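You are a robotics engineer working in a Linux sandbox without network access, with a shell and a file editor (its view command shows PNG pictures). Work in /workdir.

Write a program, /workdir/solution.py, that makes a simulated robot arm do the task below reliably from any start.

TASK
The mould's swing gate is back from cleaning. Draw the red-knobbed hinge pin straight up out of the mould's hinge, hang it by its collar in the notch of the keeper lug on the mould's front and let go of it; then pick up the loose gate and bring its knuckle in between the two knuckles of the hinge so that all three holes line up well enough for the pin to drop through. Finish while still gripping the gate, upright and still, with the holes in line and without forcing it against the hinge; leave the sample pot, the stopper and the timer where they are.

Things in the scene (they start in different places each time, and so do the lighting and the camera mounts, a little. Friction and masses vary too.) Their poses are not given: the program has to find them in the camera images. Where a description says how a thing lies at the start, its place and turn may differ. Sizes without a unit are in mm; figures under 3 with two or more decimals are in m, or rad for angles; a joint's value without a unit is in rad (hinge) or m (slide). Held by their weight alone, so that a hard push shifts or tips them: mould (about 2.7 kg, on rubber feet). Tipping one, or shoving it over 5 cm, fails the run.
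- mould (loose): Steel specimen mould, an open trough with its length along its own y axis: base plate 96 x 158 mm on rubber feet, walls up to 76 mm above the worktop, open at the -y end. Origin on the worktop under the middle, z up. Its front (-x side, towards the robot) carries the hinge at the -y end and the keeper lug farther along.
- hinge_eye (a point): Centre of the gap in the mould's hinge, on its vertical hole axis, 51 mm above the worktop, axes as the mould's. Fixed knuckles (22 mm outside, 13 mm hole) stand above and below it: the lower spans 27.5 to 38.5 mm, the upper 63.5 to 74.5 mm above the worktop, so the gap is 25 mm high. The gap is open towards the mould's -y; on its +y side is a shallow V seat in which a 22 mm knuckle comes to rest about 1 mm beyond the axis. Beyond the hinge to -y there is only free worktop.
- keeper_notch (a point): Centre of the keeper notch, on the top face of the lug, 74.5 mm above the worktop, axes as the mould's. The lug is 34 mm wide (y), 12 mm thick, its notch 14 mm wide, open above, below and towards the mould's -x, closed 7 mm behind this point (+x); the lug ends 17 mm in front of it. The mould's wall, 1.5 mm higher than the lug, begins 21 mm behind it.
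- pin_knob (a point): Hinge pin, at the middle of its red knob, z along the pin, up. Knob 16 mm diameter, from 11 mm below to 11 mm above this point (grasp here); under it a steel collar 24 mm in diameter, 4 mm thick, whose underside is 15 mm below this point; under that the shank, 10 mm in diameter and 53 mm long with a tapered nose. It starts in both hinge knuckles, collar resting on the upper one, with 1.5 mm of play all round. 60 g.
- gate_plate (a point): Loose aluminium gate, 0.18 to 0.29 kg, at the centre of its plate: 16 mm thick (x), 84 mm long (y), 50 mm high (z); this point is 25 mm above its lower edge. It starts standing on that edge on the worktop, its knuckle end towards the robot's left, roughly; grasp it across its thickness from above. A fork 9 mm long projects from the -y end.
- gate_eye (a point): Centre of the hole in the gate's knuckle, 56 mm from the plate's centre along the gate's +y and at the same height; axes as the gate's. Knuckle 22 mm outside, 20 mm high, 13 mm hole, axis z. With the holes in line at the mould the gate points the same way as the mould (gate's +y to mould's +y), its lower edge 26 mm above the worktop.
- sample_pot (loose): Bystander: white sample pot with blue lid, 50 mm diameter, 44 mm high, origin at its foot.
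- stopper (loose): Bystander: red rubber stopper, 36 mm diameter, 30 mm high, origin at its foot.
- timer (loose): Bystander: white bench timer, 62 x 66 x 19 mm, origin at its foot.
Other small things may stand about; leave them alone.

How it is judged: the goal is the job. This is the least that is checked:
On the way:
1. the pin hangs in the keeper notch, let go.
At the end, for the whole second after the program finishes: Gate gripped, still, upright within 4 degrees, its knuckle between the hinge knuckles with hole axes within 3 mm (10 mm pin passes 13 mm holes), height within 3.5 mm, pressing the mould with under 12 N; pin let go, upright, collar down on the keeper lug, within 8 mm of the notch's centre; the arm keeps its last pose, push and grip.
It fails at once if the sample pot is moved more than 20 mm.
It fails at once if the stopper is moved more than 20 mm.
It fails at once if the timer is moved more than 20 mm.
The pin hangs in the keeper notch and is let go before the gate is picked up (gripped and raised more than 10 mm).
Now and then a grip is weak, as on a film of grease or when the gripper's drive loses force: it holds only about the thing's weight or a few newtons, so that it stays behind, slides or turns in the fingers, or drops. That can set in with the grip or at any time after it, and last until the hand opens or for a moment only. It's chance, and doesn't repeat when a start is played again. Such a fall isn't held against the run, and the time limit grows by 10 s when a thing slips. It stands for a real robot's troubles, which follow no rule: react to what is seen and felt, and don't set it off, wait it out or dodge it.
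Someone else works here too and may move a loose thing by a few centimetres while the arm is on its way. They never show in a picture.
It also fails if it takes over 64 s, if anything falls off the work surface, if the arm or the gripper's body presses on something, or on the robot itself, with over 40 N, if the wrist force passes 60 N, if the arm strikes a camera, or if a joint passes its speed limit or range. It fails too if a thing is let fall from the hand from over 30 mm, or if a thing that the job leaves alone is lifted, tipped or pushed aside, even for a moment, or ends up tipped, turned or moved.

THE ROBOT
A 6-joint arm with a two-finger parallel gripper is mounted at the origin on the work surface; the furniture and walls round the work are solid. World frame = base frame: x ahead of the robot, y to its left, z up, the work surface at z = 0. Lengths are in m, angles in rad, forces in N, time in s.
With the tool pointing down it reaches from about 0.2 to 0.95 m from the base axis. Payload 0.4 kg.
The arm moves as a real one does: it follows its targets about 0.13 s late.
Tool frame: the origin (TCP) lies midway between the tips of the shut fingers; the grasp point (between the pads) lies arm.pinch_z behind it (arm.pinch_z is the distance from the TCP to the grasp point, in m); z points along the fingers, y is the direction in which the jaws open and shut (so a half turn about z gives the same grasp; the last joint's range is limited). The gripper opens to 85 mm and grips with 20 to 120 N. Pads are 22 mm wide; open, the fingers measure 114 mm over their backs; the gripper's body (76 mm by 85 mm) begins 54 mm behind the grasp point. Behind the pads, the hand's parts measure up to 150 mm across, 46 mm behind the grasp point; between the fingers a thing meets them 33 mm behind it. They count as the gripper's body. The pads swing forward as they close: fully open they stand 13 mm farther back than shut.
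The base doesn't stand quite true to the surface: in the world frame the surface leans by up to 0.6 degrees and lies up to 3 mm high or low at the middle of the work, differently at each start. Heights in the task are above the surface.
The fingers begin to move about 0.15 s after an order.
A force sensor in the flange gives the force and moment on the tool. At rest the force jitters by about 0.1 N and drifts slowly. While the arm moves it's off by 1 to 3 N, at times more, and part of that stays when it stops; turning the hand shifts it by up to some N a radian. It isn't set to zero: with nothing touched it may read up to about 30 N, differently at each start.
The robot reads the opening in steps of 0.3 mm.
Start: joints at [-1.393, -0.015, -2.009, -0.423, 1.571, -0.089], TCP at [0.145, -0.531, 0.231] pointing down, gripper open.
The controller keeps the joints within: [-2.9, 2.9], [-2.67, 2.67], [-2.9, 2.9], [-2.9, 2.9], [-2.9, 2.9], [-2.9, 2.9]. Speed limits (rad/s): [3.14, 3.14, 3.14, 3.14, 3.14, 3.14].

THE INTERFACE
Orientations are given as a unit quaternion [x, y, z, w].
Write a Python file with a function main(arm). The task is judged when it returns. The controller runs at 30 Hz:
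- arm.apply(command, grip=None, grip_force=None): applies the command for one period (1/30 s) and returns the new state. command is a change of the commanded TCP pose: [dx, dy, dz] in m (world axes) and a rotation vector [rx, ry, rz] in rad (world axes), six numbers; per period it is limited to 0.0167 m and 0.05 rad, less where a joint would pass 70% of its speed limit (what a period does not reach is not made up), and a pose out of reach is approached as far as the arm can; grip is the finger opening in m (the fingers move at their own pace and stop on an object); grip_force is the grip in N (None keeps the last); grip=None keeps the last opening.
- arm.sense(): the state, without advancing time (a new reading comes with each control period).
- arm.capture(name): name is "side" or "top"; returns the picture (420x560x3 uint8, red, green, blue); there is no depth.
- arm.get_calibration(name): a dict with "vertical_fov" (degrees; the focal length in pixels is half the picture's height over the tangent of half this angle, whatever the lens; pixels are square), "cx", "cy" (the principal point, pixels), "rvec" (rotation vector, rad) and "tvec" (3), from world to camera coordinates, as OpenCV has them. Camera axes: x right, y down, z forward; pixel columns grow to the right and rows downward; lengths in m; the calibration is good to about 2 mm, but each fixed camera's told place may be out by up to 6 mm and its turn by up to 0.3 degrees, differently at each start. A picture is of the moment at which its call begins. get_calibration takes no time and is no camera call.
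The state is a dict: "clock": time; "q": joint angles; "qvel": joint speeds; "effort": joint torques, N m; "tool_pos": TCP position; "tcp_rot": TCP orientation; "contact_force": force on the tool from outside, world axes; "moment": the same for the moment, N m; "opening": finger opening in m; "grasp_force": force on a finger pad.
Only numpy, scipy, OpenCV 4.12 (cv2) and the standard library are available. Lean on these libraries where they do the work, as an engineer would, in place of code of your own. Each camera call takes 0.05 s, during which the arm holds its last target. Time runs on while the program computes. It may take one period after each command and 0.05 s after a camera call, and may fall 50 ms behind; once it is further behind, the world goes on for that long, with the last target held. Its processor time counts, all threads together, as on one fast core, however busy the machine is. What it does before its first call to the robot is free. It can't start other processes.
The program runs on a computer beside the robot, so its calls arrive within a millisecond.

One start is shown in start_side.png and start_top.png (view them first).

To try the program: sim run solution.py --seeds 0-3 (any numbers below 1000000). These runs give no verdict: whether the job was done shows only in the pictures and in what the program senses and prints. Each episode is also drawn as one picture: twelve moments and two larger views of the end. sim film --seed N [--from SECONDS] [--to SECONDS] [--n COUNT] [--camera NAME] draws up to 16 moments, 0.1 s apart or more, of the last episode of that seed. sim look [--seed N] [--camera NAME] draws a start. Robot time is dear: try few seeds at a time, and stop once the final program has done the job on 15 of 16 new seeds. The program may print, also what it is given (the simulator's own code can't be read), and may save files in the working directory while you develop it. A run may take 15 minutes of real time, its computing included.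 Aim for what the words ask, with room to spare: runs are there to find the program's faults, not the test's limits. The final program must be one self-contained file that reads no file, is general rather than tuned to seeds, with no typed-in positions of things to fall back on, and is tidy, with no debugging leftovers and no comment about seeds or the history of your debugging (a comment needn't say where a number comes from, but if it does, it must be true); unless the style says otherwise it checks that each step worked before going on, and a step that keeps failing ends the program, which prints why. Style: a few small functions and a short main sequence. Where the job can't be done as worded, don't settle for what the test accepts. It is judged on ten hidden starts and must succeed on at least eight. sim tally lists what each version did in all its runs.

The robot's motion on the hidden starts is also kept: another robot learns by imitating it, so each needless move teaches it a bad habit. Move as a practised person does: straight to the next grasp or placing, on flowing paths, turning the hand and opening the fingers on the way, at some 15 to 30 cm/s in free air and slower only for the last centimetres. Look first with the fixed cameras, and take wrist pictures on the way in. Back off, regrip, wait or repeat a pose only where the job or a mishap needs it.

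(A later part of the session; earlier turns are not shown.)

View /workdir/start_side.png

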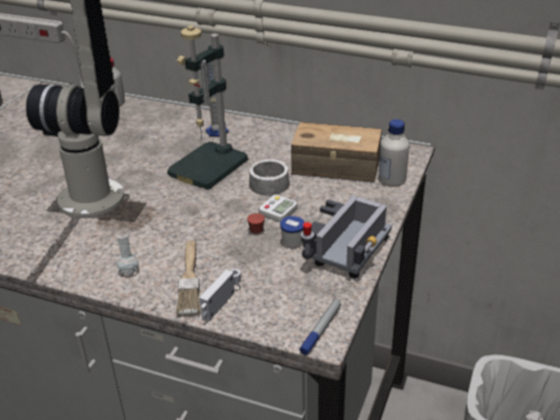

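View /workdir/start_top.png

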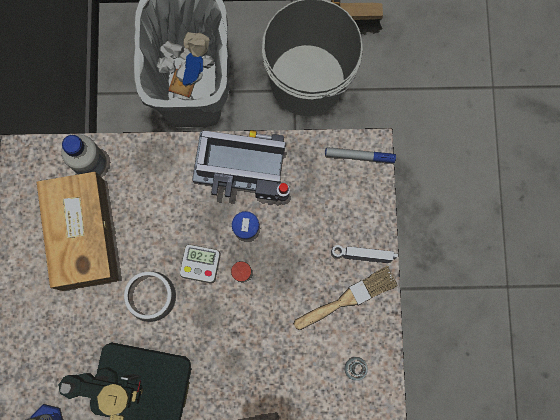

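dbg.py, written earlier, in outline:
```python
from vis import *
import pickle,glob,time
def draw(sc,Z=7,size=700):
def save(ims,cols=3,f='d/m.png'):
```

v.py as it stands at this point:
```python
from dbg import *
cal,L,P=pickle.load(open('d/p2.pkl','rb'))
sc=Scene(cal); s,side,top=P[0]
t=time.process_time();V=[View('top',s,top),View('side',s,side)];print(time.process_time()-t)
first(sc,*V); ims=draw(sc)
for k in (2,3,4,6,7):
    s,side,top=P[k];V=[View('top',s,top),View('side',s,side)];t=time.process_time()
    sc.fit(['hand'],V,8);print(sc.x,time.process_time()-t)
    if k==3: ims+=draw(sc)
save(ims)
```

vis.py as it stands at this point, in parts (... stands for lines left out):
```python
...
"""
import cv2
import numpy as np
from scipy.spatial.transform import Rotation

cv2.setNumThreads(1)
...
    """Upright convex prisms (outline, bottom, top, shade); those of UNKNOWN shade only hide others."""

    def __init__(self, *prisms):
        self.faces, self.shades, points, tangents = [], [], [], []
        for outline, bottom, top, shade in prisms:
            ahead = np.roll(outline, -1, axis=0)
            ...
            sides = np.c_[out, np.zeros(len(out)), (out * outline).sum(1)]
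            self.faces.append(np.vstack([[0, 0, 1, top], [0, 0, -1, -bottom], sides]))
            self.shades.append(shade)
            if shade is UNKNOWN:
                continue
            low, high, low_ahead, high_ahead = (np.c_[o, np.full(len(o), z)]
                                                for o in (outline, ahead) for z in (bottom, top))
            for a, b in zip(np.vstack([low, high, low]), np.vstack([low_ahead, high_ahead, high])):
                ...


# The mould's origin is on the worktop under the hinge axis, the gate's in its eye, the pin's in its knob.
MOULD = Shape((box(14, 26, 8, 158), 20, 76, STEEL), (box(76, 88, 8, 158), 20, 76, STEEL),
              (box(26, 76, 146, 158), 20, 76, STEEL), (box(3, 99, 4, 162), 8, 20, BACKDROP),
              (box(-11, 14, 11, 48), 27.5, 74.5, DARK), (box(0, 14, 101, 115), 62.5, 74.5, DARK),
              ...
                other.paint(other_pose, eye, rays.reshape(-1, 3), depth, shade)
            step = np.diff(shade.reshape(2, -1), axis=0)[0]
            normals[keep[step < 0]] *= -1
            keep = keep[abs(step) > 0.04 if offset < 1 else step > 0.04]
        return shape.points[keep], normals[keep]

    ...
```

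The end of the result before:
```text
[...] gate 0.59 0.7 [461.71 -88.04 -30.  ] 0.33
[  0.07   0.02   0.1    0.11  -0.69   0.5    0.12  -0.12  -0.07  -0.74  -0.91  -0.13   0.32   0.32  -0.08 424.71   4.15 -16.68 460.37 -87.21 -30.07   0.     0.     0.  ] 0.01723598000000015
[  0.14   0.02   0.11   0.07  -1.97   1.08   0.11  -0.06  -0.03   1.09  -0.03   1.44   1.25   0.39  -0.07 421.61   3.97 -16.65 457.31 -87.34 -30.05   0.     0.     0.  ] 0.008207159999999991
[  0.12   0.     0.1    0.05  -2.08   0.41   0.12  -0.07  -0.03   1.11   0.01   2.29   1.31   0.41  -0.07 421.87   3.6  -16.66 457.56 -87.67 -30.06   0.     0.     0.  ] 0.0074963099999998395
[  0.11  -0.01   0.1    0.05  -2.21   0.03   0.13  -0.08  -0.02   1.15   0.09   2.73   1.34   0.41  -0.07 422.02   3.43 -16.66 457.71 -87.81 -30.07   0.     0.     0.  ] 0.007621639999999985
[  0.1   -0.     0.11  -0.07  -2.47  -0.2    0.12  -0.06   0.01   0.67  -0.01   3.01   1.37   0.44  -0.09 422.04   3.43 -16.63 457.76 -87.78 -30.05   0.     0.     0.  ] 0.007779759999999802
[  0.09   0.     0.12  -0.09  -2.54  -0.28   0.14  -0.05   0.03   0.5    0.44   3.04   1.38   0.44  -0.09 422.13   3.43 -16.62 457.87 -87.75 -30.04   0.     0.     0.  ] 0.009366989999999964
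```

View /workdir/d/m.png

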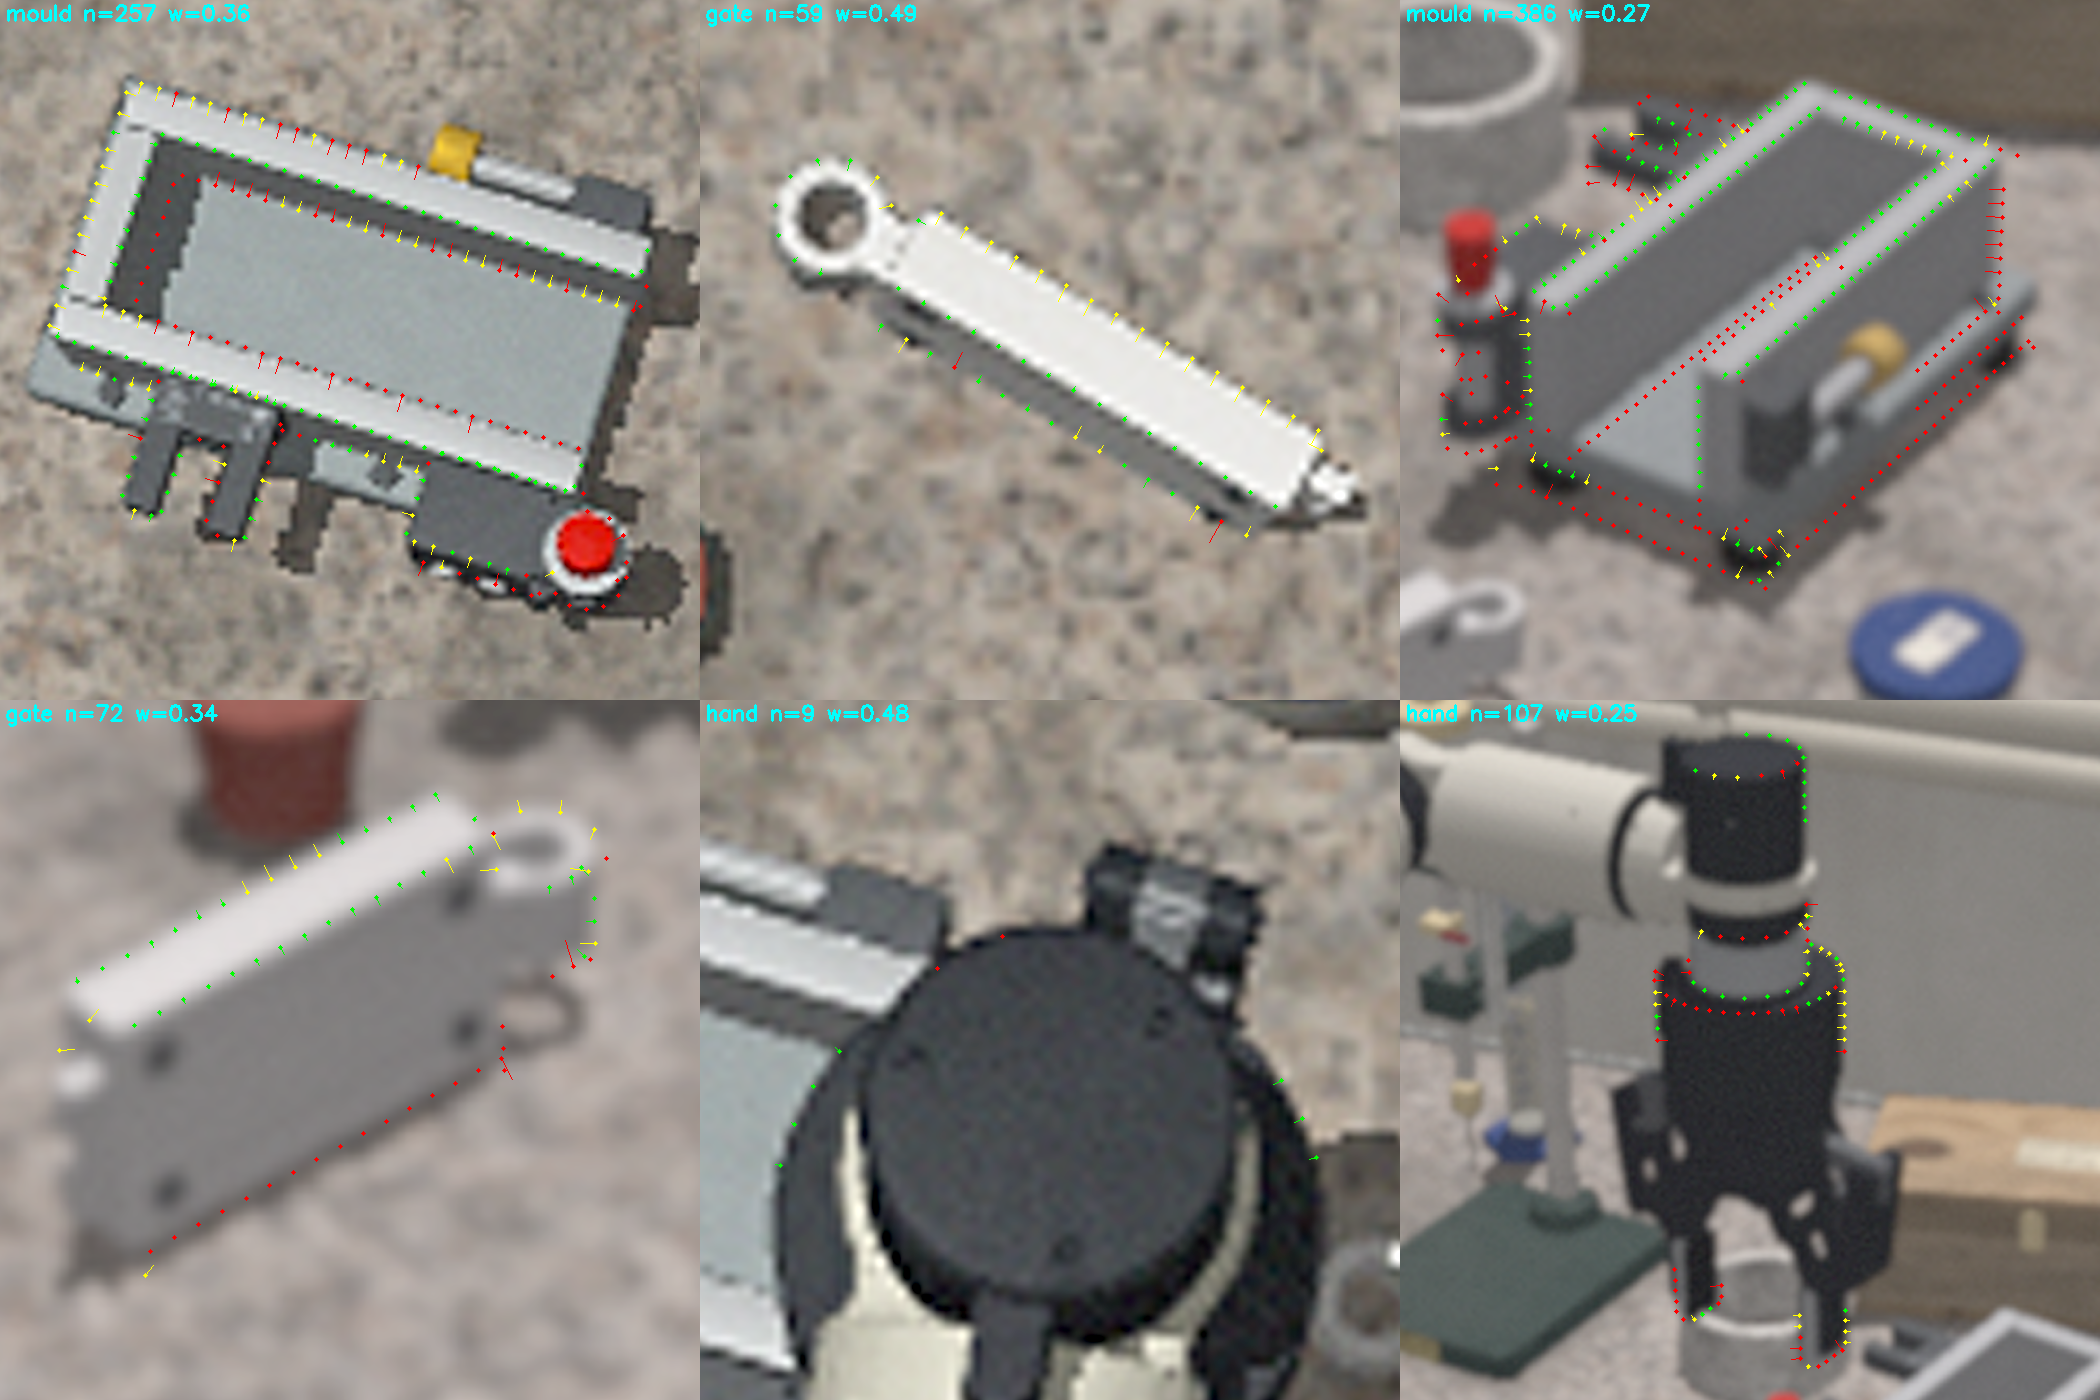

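```bash
cd /workdir; python3 - <<'E'
s=open('vis.py').read()
a=s.index('MOULD = Shape'); b=s.index('def turn')
s=s[:a]+'''MOULD = Shape((box(14.4, 25.6, 8.4, 157.6), 25, 75.7, STEEL), (box(76.4, 87.6, 8.4, 157.6), 25, 75.7, STEEL),
              (box(25, 77, 146.4, 157.6), 25, 75.7, STEEL), (box(3, 99, 4, 162), 13, 25, BACKDROP),
              (box(-11, 15, 11, 48), 27.5, 74.5, DARK), (box(0, 15, 101, 115), 62.5, 74.5, DARK),
              (box(-24, 15, 91, 101), 62.5, 74.5, DARK), (box(-24, 15, 115, 125), 62.5, 74.5, DARK),
              (disc(11), 63.5, 74.5, DARK), (disc(11), 27.5, 38.5, DARK),
              (box(88, 104, 10, 76), 30, 62, UNKNOWN))
GATE = Shape((box(-7.6, 7.6, -97.6, -14.4), -25, 24.7, BRIGHT), (disc(10.7, sides=16), -10, 9.7, BRIGHT),
             (box(-4, 4, -107, -98), -16, 16, UNKNOWN), (box(-6, 6, -14, -8), -10, 10.5, UNKNOWN))
PIN = Shape((disc(8), -11, 11, 0.3), (disc(12), -15, -11, STEEL), (disc(5), -66, -15, STEEL))
HAND = dict(cap=262, r=23.5, body=172, rb=37.0, ad=194.5, pad=7.5, tip=0, w=11)


def hand_shape(opening):
    """The hand and wrist about the TCP, with x along the jaws and z up the wrist."""
    H = HAND
    half = opening / 2
    tip = 56.9 - np.sqrt(57.1 ** 2 - (half - 4.9) ** 2) + H['tip']
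    return Shape((box(half, half + H['pad'], -H['w'], H['w']), tip, tip + 37, DARK),
                 (box(-half - H['pad'], -half, -H['w'], H['w']), tip, tip + 37, DARK),
                 (box(-half - 20, half + 20, -15, 15), tip + 38, 70, UNKNOWN),
                 (box(-68, 68, -15, 15), 55, 112, UNKNOWN), (disc(37), 70, 135, UNKNOWN),
                 (disc(H['rb'], sides=32), 135, H['body'], DARK), (disc(H['r'], sides=24), H['body'], H['ad'], 0.6),
                 (disc(H['r'], sides=32), H['ad'], H['cap'], DARK), (disc(27), 208, 222, UNKNOWN))


FOREARM = Shape((box(-450, -20, -33, 33), 195, 265, UNKNOWN), (box(-450, -170, -90, 45), 190, 380, UNKNOWN))


'''+s[b:]
s=s.replace('''            if shade is UNKNOWN:
                continue
''','''            if shade is UNKNOWN:
                continue
''').replace("points, tangents = [], [], [], []","points, tangents = [], [], [np.zeros((0, 3))], [np.zeros((0, 3))]")
s=s.replace("keep = keep[abs(step) > 0.04 if offset < 1 else step > 0.04]","keep = keep[abs(step) > 0.04 if offset < 1 else step > 0.1]")
s=s.replace("from scipy.spatial.transform import Rotation","from scipy.ndimage import uniform_filter1d\nfrom scipy.spatial.transform import Rotation")
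open('vis.py','w').write(s)
E
cat > mot.py <<'E'


# ---------------------------------------------------------------- moving

PERIOD, LAG, ACCELERATION = 1 / 30, 0.125, 700.0
UP = np.array([0.0, 0.0, 1.0])


class Hand:
    """Moves the downward-pointing hand along smooth paths and stops it when it meets something."""

    def __init__(self, arm):
        self.arm, self.state = arm, arm.sense()
        rotation, self.position = hand_pose(self.state)
        self.yaw, self.speed = heading(rotation), 0.0
        self.rotation = rotation
        self.sent = [(self.state["clock"], *self.position)]
        self.forces = [self.state["contact_force"]]

    def step(self, position, yaw, **grip):
        """One control period; on slow, free stretches the following error is trimmed away."""
        rotation = turn([0, 0, yaw])
        spin = Rotation.from_matrix(rotation @ self.rotation.T).as_rotvec()
        spin *= min(1, 0.048 / (np.linalg.norm(spin) + 1e-9))
        move = position - self.position
        times, *path = np.transpose(self.sent[-12:])
        error = [np.interp(self.state["clock"] - LAG, times, p) for p in path] - hand_pose(self.state)[1]
        if self.speed < 70 and np.linalg.norm(self.forces[-1] - np.median(self.forces[-20:], 0)) < 2:
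            move = move + 0.08 * np.clip(error, -1.5, 1.5)
        self.state = self.arm.apply(np.r_[move / 1000, spin], **grip)
        self.position, self.yaw = position, yaw
        self.rotation = Rotation.from_rotvec(spin).as_matrix() @ self.rotation
        self.sent.append((self.state["clock"], *position))
        self.forces.append(self.state["contact_force"])

    def wait(self, seconds, **grip):
        self.speed = 0.0
        for _ in range(round(seconds / PERIOD)):
            self.step(self.position, self.yaw, **grip)

    def follow(self, waypoints, yaw=None, speed=250, end_speed=0, limit=15, blend=20, **grip):
        """Pass through the waypoints, rounding the corners. False if stopped by a force over the limit."""
        corners = np.array([self.position, *waypoints])
        marks = np.r_[0, np.cumsum(np.linalg.norm(np.diff(corners, axis=0), axis=1) + 1e-6)]
        length, along = marks[-1], np.linspace(0, marks[-1], int(marks[-1]) + 2)
        path = np.pad(np.transpose([np.interp(along, marks, c) for c in corners.T]), ((blend, blend), (0, 0)),
                      "reflect", reflect_type="odd")
        path = uniform_filter1d(path, 2 * blend + 1, axis=0)[blend:-blend]
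        first_yaw, swing = self.yaw, 0 if yaw is None else yaw - self.yaw
        speed = min(speed, 50 * length / (abs(swing) + 1e-6))
        zero, done = np.median(self.forces[-7:], 0), 0.0
        while done < length:
            braking = np.sqrt(end_speed ** 2 + 1.5 * ACCELERATION * (length - done))
            self.speed = min(max(speed, self.speed - ACCELERATION * PERIOD), braking,
                             self.speed + ACCELERATION * PERIOD)
            done = min(length, done + self.speed * PERIOD)
            share = done / length
            self.step(np.array([np.interp(done, along, p) for p in path.T]),
                      first_yaw + swing * share ** 2 * (3 - 2 * share), **grip)
            if np.linalg.norm(self.forces[-1] - zero) > limit:
                self.speed = np.inf
                self.step(hand_pose(self.state)[1], self.yaw)
                self.speed = 0.0
                return False
        self.speed = end_speed
        return True

    def close(self, force):
        """Shut the fingers; True if they hold something about 16 mm thick."""
        for _ in range(30):
            before = self.state["opening"]
            self.wait(PERIOD, grip=0.0, grip_force=force)
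            if self.state["opening"] < 0.02 and abs(self.state["opening"] - before) < 1e-4:
                break
        self.wait(2 * PERIOD)
        return self.holds()

    def holds(self):
        return 0.013 < self.state["opening"] < 0.019

    def open(self, opening):
        for _ in range(20):
            self.wait(PERIOD, grip=opening / 1000)
            if self.state["opening"] > 0.021:
                break

    def view(self, camera):
        self.state = self.arm.sense()
        return View(camera, self.state, self.arm.capture(camera))

    def views(self):
        """A picture from each camera, each just after a fresh reading of the hand's pose."""
        side = self.view("side")
        self.step(self.position, self.yaw)
        return [self.view("top"), side]


def heading(rotation):
    return np.degrees(np.arctan2(rotation[1, 0], rotation[0, 0]))
E
cat > t1.py <<'E'
import pickle,time,os
exec(open('/workdir/vis.py').read()); exec(open('/workdir/mot.py').read())
np.set_printoptions(precision=2,suppress=True,linewidth=170)
class Rec:
    def __init__(s,arm): s.a=arm; s.L=[]; s.P=[]; s.cal={c:arm.get_calibration(c) for c in ('top','side')}
    def apply(s,c,**k): r=s.a.apply(c,**k); s.L.append((r,np.array(c),k)); return r
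    def sense(s): return s.a.sense()
    def get_calibration(s,c): return s.a.get_calibration(c)
    def capture(s,c): st=s.a.sense(); im=s.a.capture(c); s.P.append((c,st,im)); return im
def main(arm):
    r=Rec(arm)
    try: run(r)
    finally: pickle.dump((r.cal,r.L,r.P),open('/workdir/d/t1_%d.pkl'%abs(int(r.cal['top']['tvec'][1]*1e6)),'wb'))
def run(arm):
    sc=Scene(arm.cal); top=View('top',arm.sense(),arm.capture('top')); side=View('side',arm.sense(),arm.capture('side'))
    for thing,span in (('mould',35),('gate',60)):
        sc.x[SLOTS[thing]]=[*sc.middle[:2],0]
        s,sc.x[SLOTS[thing]]=sc.search(thing,[top],300,range(-span,span+1,5),False)
        s2,sc.x[SLOTS[thing]]=sc.search(thing,[top],12,range(-6,7,2),False); sc.loosen(thing,[20,20,5])
    sc.fit(['mould','gate'],[top,side],8); print(sc.x)
    h=Hand(arm)
    M=lambda *p: place(sc.pose('mould'),np.array(p,float))
    def look(things,name,radius=0):
        V=h.views(); sc.fit(['hand'],V,radius)
        for t in things:
            if t!='held':
                s,p=sc.search(t,V,50,range(-12,13,4)); d=p-sc.x[SLOTS[t]]
                if np.abs(d).max()>4: print('moved',t,s,d); sc.x[SLOTS[t]]=p
            sc.loosen(t)
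        sc.fit(things,V); print(name,round(h.state['clock'],2),sc.x[12:])
    my=lambda: sc.x[17]
    F=lambda: np.median(h.forces[-3:],0)
    h.follow([M(0,-120,170)],my(),end_speed=200,grip=.04); look(['mould'],'way',8)
    h.follow([M(0,0,150),M(0,0,125)],my(),end_speed=50); look(['mould'],'hover',3)
    h.wait(.4); look(['mould'],'hover',3)
    h.follow([M(0,0,115),M(0,0,84)],my(),100,blend=8); h.wait(.1); f=F()
    print('close',h.close(40),h.state['opening'],h.state['grasp_force'],F()-f); h.views()
    p0=h.position
    print(h.follow([p0+UP*45],speed=120,end_speed=100)); h.views()
    n=lambda z: p0+M(-7,108,z)-M(0,0,0)
    print(h.follow([p0+UP*75,n(75),n(62)],end_speed=40,blend=14)); h.views()
    print(h.follow([n(3)],speed=90,end_speed=10,limit=6),F()-f)
    print(h.follow([n(-3)],speed=10,limit=3),h.position-n(0),F()-f)
    h.open(34)
    G=lambda *p: place(sc.pose('gate'),np.array(p,float))
    h.follow([n(45),G(0,-54,90),G(0,-54,55)],sc.x[20],end_speed=50); look(['mould','gate'],'gatehover')
    h.follow([G(0,-54,40),G(0,-54,-11)],sc.x[20],120,blend=10); h.wait(.1); f=F()
    R,p=hand_pose(h.state); e=R.T@(G(0,0,0)-p); print('eye in hand',e)
    print('close',h.close(60),h.state['opening'],h.state['grasp_force'],F()-f)
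    sc.x[21:]=[e[1],e[2],0]; del sc.shapes['gate']; sc.shapes['held']=GATE
    sw=SWING
    def T(back,dz=0):
        R=turn([0,0,my()+sw]); return M(0,0,51+dz)-R@np.array([0,sc.x[21]+back,sc.x[22]])
    p0=h.position
    h.follow([p0+UP*26],speed=120,end_speed=60); look(['mould','held'],'lift')
    h.follow([p0+UP*50,T(40,25),T(35,0)],my()+sw); look(['mould','held'],'pre')
    h.wait(.3); look(['mould','held'],'pre')
    print(h.follow([T(26),T(0)],my()+sw,30,limit=5,blend=4)); h.wait(.5); look(['mould','held'],'end')
    c=h.position; R=sc.pose('mould')[0]; c0=hand_pose(h.state)[1]; print('tcp-target',R.T@(c0-T(0)))
    for d in ([0,0,5],[0,0,-5],[0,5,0],[6,0,0],[-6,0,0]):
        h.wait(.3); f=F(); ok=h.follow([c+R@d],speed=4,limit=2.0); print(d,ok,R.T@(hand_pose(arm.L[-2][0])[1]-T(0)),R.T@(h.forces[-2]-f)); h.follow([c],speed=20,limit=30)
SWING=0
E
sim run t1.py --seeds 3,7
```

```text
seed 3: ran (25.27 s, 0.51 s of it while the program computed)
  peaks (forces smoothed over 0.04 s; joint_speed as a share of its limit): {'wrist_N': 10.3, 'joint_speed': 0.22}; upsets: ['gate was moved 25 mm at 1.9 s']
  printed:
    [   0.      0.03   -0.      0.29    1.38    0.42   -0.08    0.09   -0.02    1.35    1.38    0.76   -1.51   -0.02   -0.45  522.43   33.17    2.79  470.26 -157.47   -6.58
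        0.      0.      0.  ]
    way 3.23 [  -4.34    0.03   -0.61  520.75   36.68    2.78  468.28 -154.17   -6.59    0.      0.      0.  ]
    hover 4.09 [  -4.7     0.05   -0.67  520.64   37.17    2.67  468.21 -153.8    -6.6     0.      0.      0.  ]
    hover 4.62 [  -5.01    0.06   -0.73  520.74   37.39    2.64  468.2  -153.59   -6.61    0.      0.      0.  ]
    close True 0.014229 39.00332987308502 [ 0.26 -0.07  2.  ]
    True
    True
    True [-0.31 -0.8  -0.76]
    False [1.01 0.   0.36] [-1.32  0.    3.57]
    moved gate 0.27560484409332275 [-12.5  20.5  -8. ]
    gatehover 11.03 [  -5.44    0.11   -0.78  520.97   37.59    2.67  455.41 -131.98  -14.      0.      0.      0.  ]
    eye in hand [-0.2  52.12  9.18]
    close True 0.015345000000000001 62.335989475250244 [-0.69  1.31  4.47]
    lift 12.79 [  -5.59    0.12   -0.82  521.08   37.58    2.67  455.44 -132.    -14.01   52.57   10.3    -1.2 ]
    pre 14.03 [  -5.63    0.12   -0.85  521.16   37.6     2.7   455.5  -131.99  -14.02   53.97    8.09   -1.42]
    pre 14.46 [  -5.72    0.12   -0.86  521.21   37.63    2.71  455.48 -131.95  -14.02   54.58    6.51   -1.96]
    False
    end 15.72 [  -5.78    0.12   -0.87  521.16   37.65    2.7   455.46 -131.93  -14.03   54.78    5.58   -2.21]
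    tcp-target [  0.51 -21.82   0.58]
    [0, 0, 5] True [  1.35 -21.84   5.  ] [0.44 1.07 0.03]
    [0, 0, -5] False [  0.46 -20.75  -3.04] [ 0.85  4.03 -2.49]
    [0, 5, 0] False [ -1.64 -20.98  -2.27] [-0.49  0.33 -1.42]
    [6, 0, 0] True [  6.75 -21.85   0.49] [-0.59 -1.56 -0.17]
    [-6, 0, 0] True [ -4.22 -21.75   0.53] [ 0.32 -0.02 -0.09]
seed 7: ran (22.29 s, 0.53 s of it while the program computed)
  peaks (forces smoothed over 0.04 s; joint_speed as a share of its limit): {'wrist_N': 5.98, 'joint_speed': 0.27}
  printed:
    [   0.09   -0.02    0.05   -0.46   -0.38    0.41    0.12   -0.08   -0.03   -0.63   -0.08   -0.35   -0.08    0.41   -0.12  478.47   47.4    -9.21  446.04 -165.68  -27.76
        0.      0.      0.  ]
    way 3.11 [   0.22    0.46   -0.16  479.04   48.18   -9.23  446.48 -164.87  -27.78    0.      0.      0.  ]
    hover 3.98 [   0.14    0.5    -0.14  479.27   48.24   -9.19  446.52 -164.82  -27.82    0.      0.      0.  ]
    hover 4.51 [   0.06    0.52   -0.13  479.23   48.36   -9.25  446.5  -164.75  -27.83    0.      0.      0.  ]
    close True 0.014229 39.01479721069336 [-0.3   0.13  1.03]
    True
    True
    True [ 0.41 -0.73  0.21]
    False [ 0.91  0.35 -0.01] [-0.35 -0.86  3.82]
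    gatehover 11.04 [  -0.51    0.58   -0.12  479.21   48.49   -9.26  446.19 -164.36  -27.6     0.      0.      0.  ]
    eye in hand [ 0.06 53.06 10.43]
    close True 0.015345000000000001 61.05428695678711 [0.57 0.04 2.05]
    lift 12.68 [  -0.81    0.61   -0.11  479.25   48.55   -9.26  446.15 -164.34  -27.62   53.51   10.7     0.49]
    pre 13.97 [  -0.85    0.62   -0.12  479.24   48.54   -9.28  446.16 -164.35  -27.64   53.88   11.16    1.04]
    pre 14.41 [  -0.92    0.62   -0.12  479.23   48.53   -9.28  446.15 -164.34  -27.65   53.89   10.88    0.95]
    True
    end 16.21 [  -0.98    0.62   -0.12  479.19   48.6    -9.28  446.14 -164.32  -27.66   54.21   10.63    1.04]
    tcp-target [ 0.14  0.34 -0.14]
    [0, 0, 5] False [-0.61  0.06  1.8 ] [ 1.03  0.32 -2.83]
    [0, 0, -5] False [-0.24 -0.17 -3.39] [-0.63 -0.09  2.26]
    [0, 5, 0] False [0.74 0.54 0.66] [-1.84 -0.89  0.51]
    [6, 0, 0] False [0.79 0.94 0.39] [-2.   -0.27  0.74]
    [-6, 0, 0] False [0.92 0.76 0.4 ] [ 1.86  0.83 -0.17]
seed 3 drawn, picture: /workdir/pics/film_5_3.png
seed 7 drawn, picture: /workdir/pics/film_5_7.png
2 run
```

View /workdir/pics/film_5_3.png

```bash
cd /workdir; ls d/t1*; cat > v.py <<'E'
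from dbg import *
for j,f in enumerate(sorted(glob.glob('d/t1_*'))):
  cal,L,P=pickle.load(open(f,'rb'))
  sc=Scene(cal); V=[View(*p) for p in P]; V=[sorted(V[i:i+2],key=lambda v:v.camera)[::-1] for i in range(0,len(V),2)]
  first(sc,*V[0]); 
  ims=[]
  for cam in (0,1):
   for k in (3,4,5,6,7,8,10,11):
    v=V[k][cam]; c=sc.project(v.camera,v.hand[1]+[0,0,-10]); z=4.5 if cam else 3
    ims.append(cv2.warpAffine(v.picture,np.c_[np.eye(2)*z,240-c*z],(480,480),flags=cv2.INTER_CUBIC))
  save(ims,4,'d/m%s.png'%'ab'[j])
E
python3 v.py
```

View /workdir/d/ma.png

View /workdir/d/mb.png

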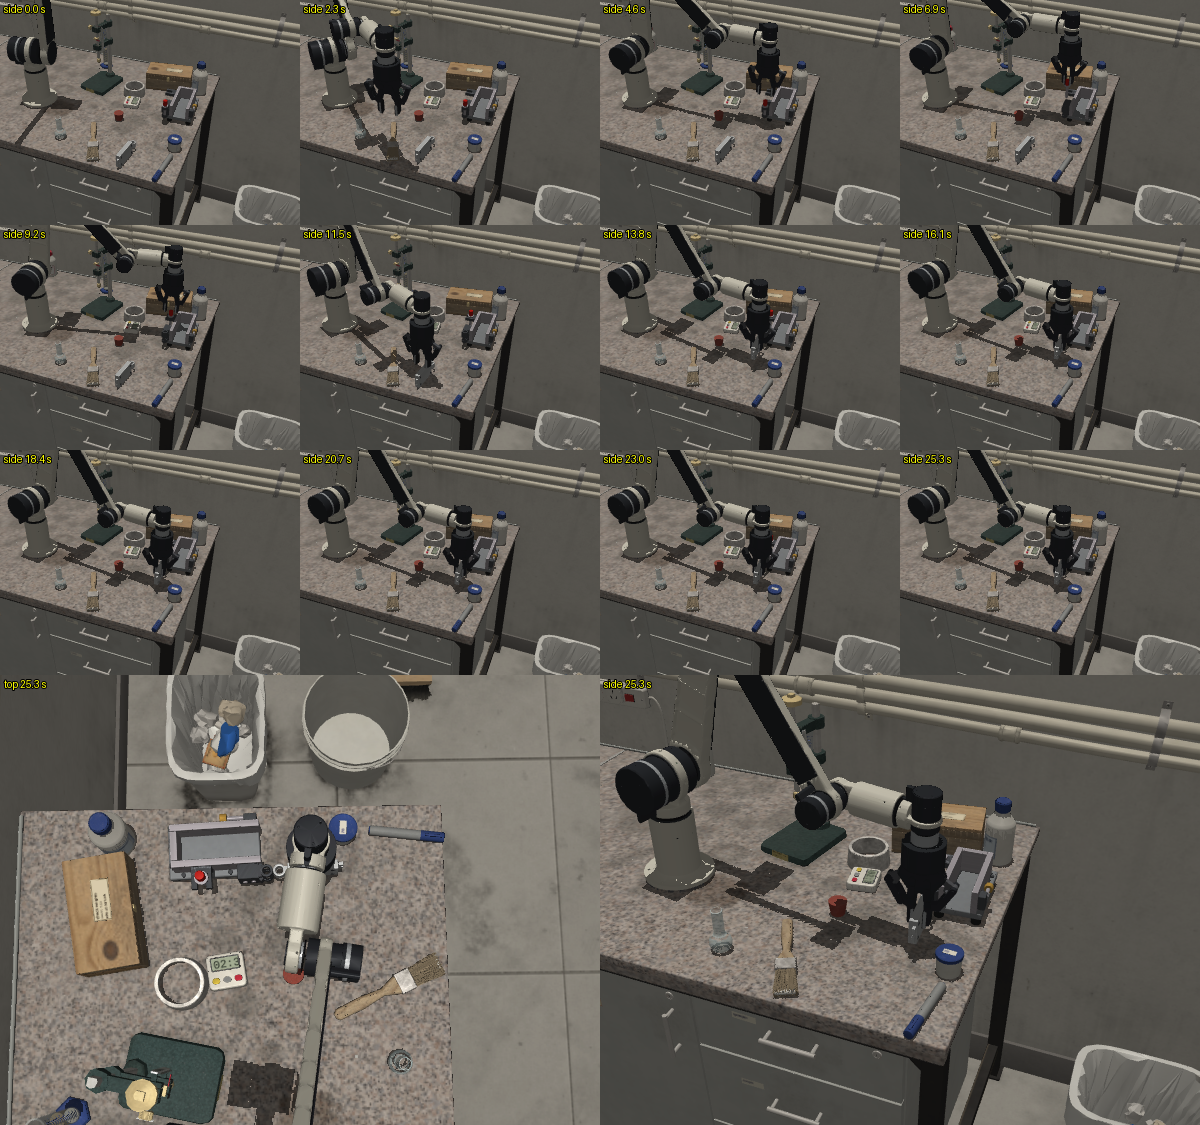

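```text
d/t1_473310.pkl
d/t1_475785.pkl
mould 0.57 0.63 [479.35  47.68 -10.  ] 0.172
gate 0.6 0.76 [ 447.85 -165.32  -28.  ] 0.311
[   0.09   -0.02    0.05   -0.46   -0.38    0.41    0.12   -0.08   -0.03   -0.63   -0.08   -0.35   -0.08    0.41   -0.12  478.47   47.4    -9.21  446.04 -165.68  -27.76
    0.      0.      0.  ] 0.01629020999999997
mould 0.48 0.58 [519.99  31.57   3.  ] 0.153
gate 0.67 0.74 [ 468.99 -157.43   -7.  ] 0.324
[   0.      0.03   -0.      0.29    1.38    0.42   -0.08    0.09   -0.02    1.35    1.38    0.76   -1.51   -0.02   -0.45  522.43   33.17    2.79  470.26 -157.47   -6.58
    0.      0.      0.  ] 0.01571612999999994
```

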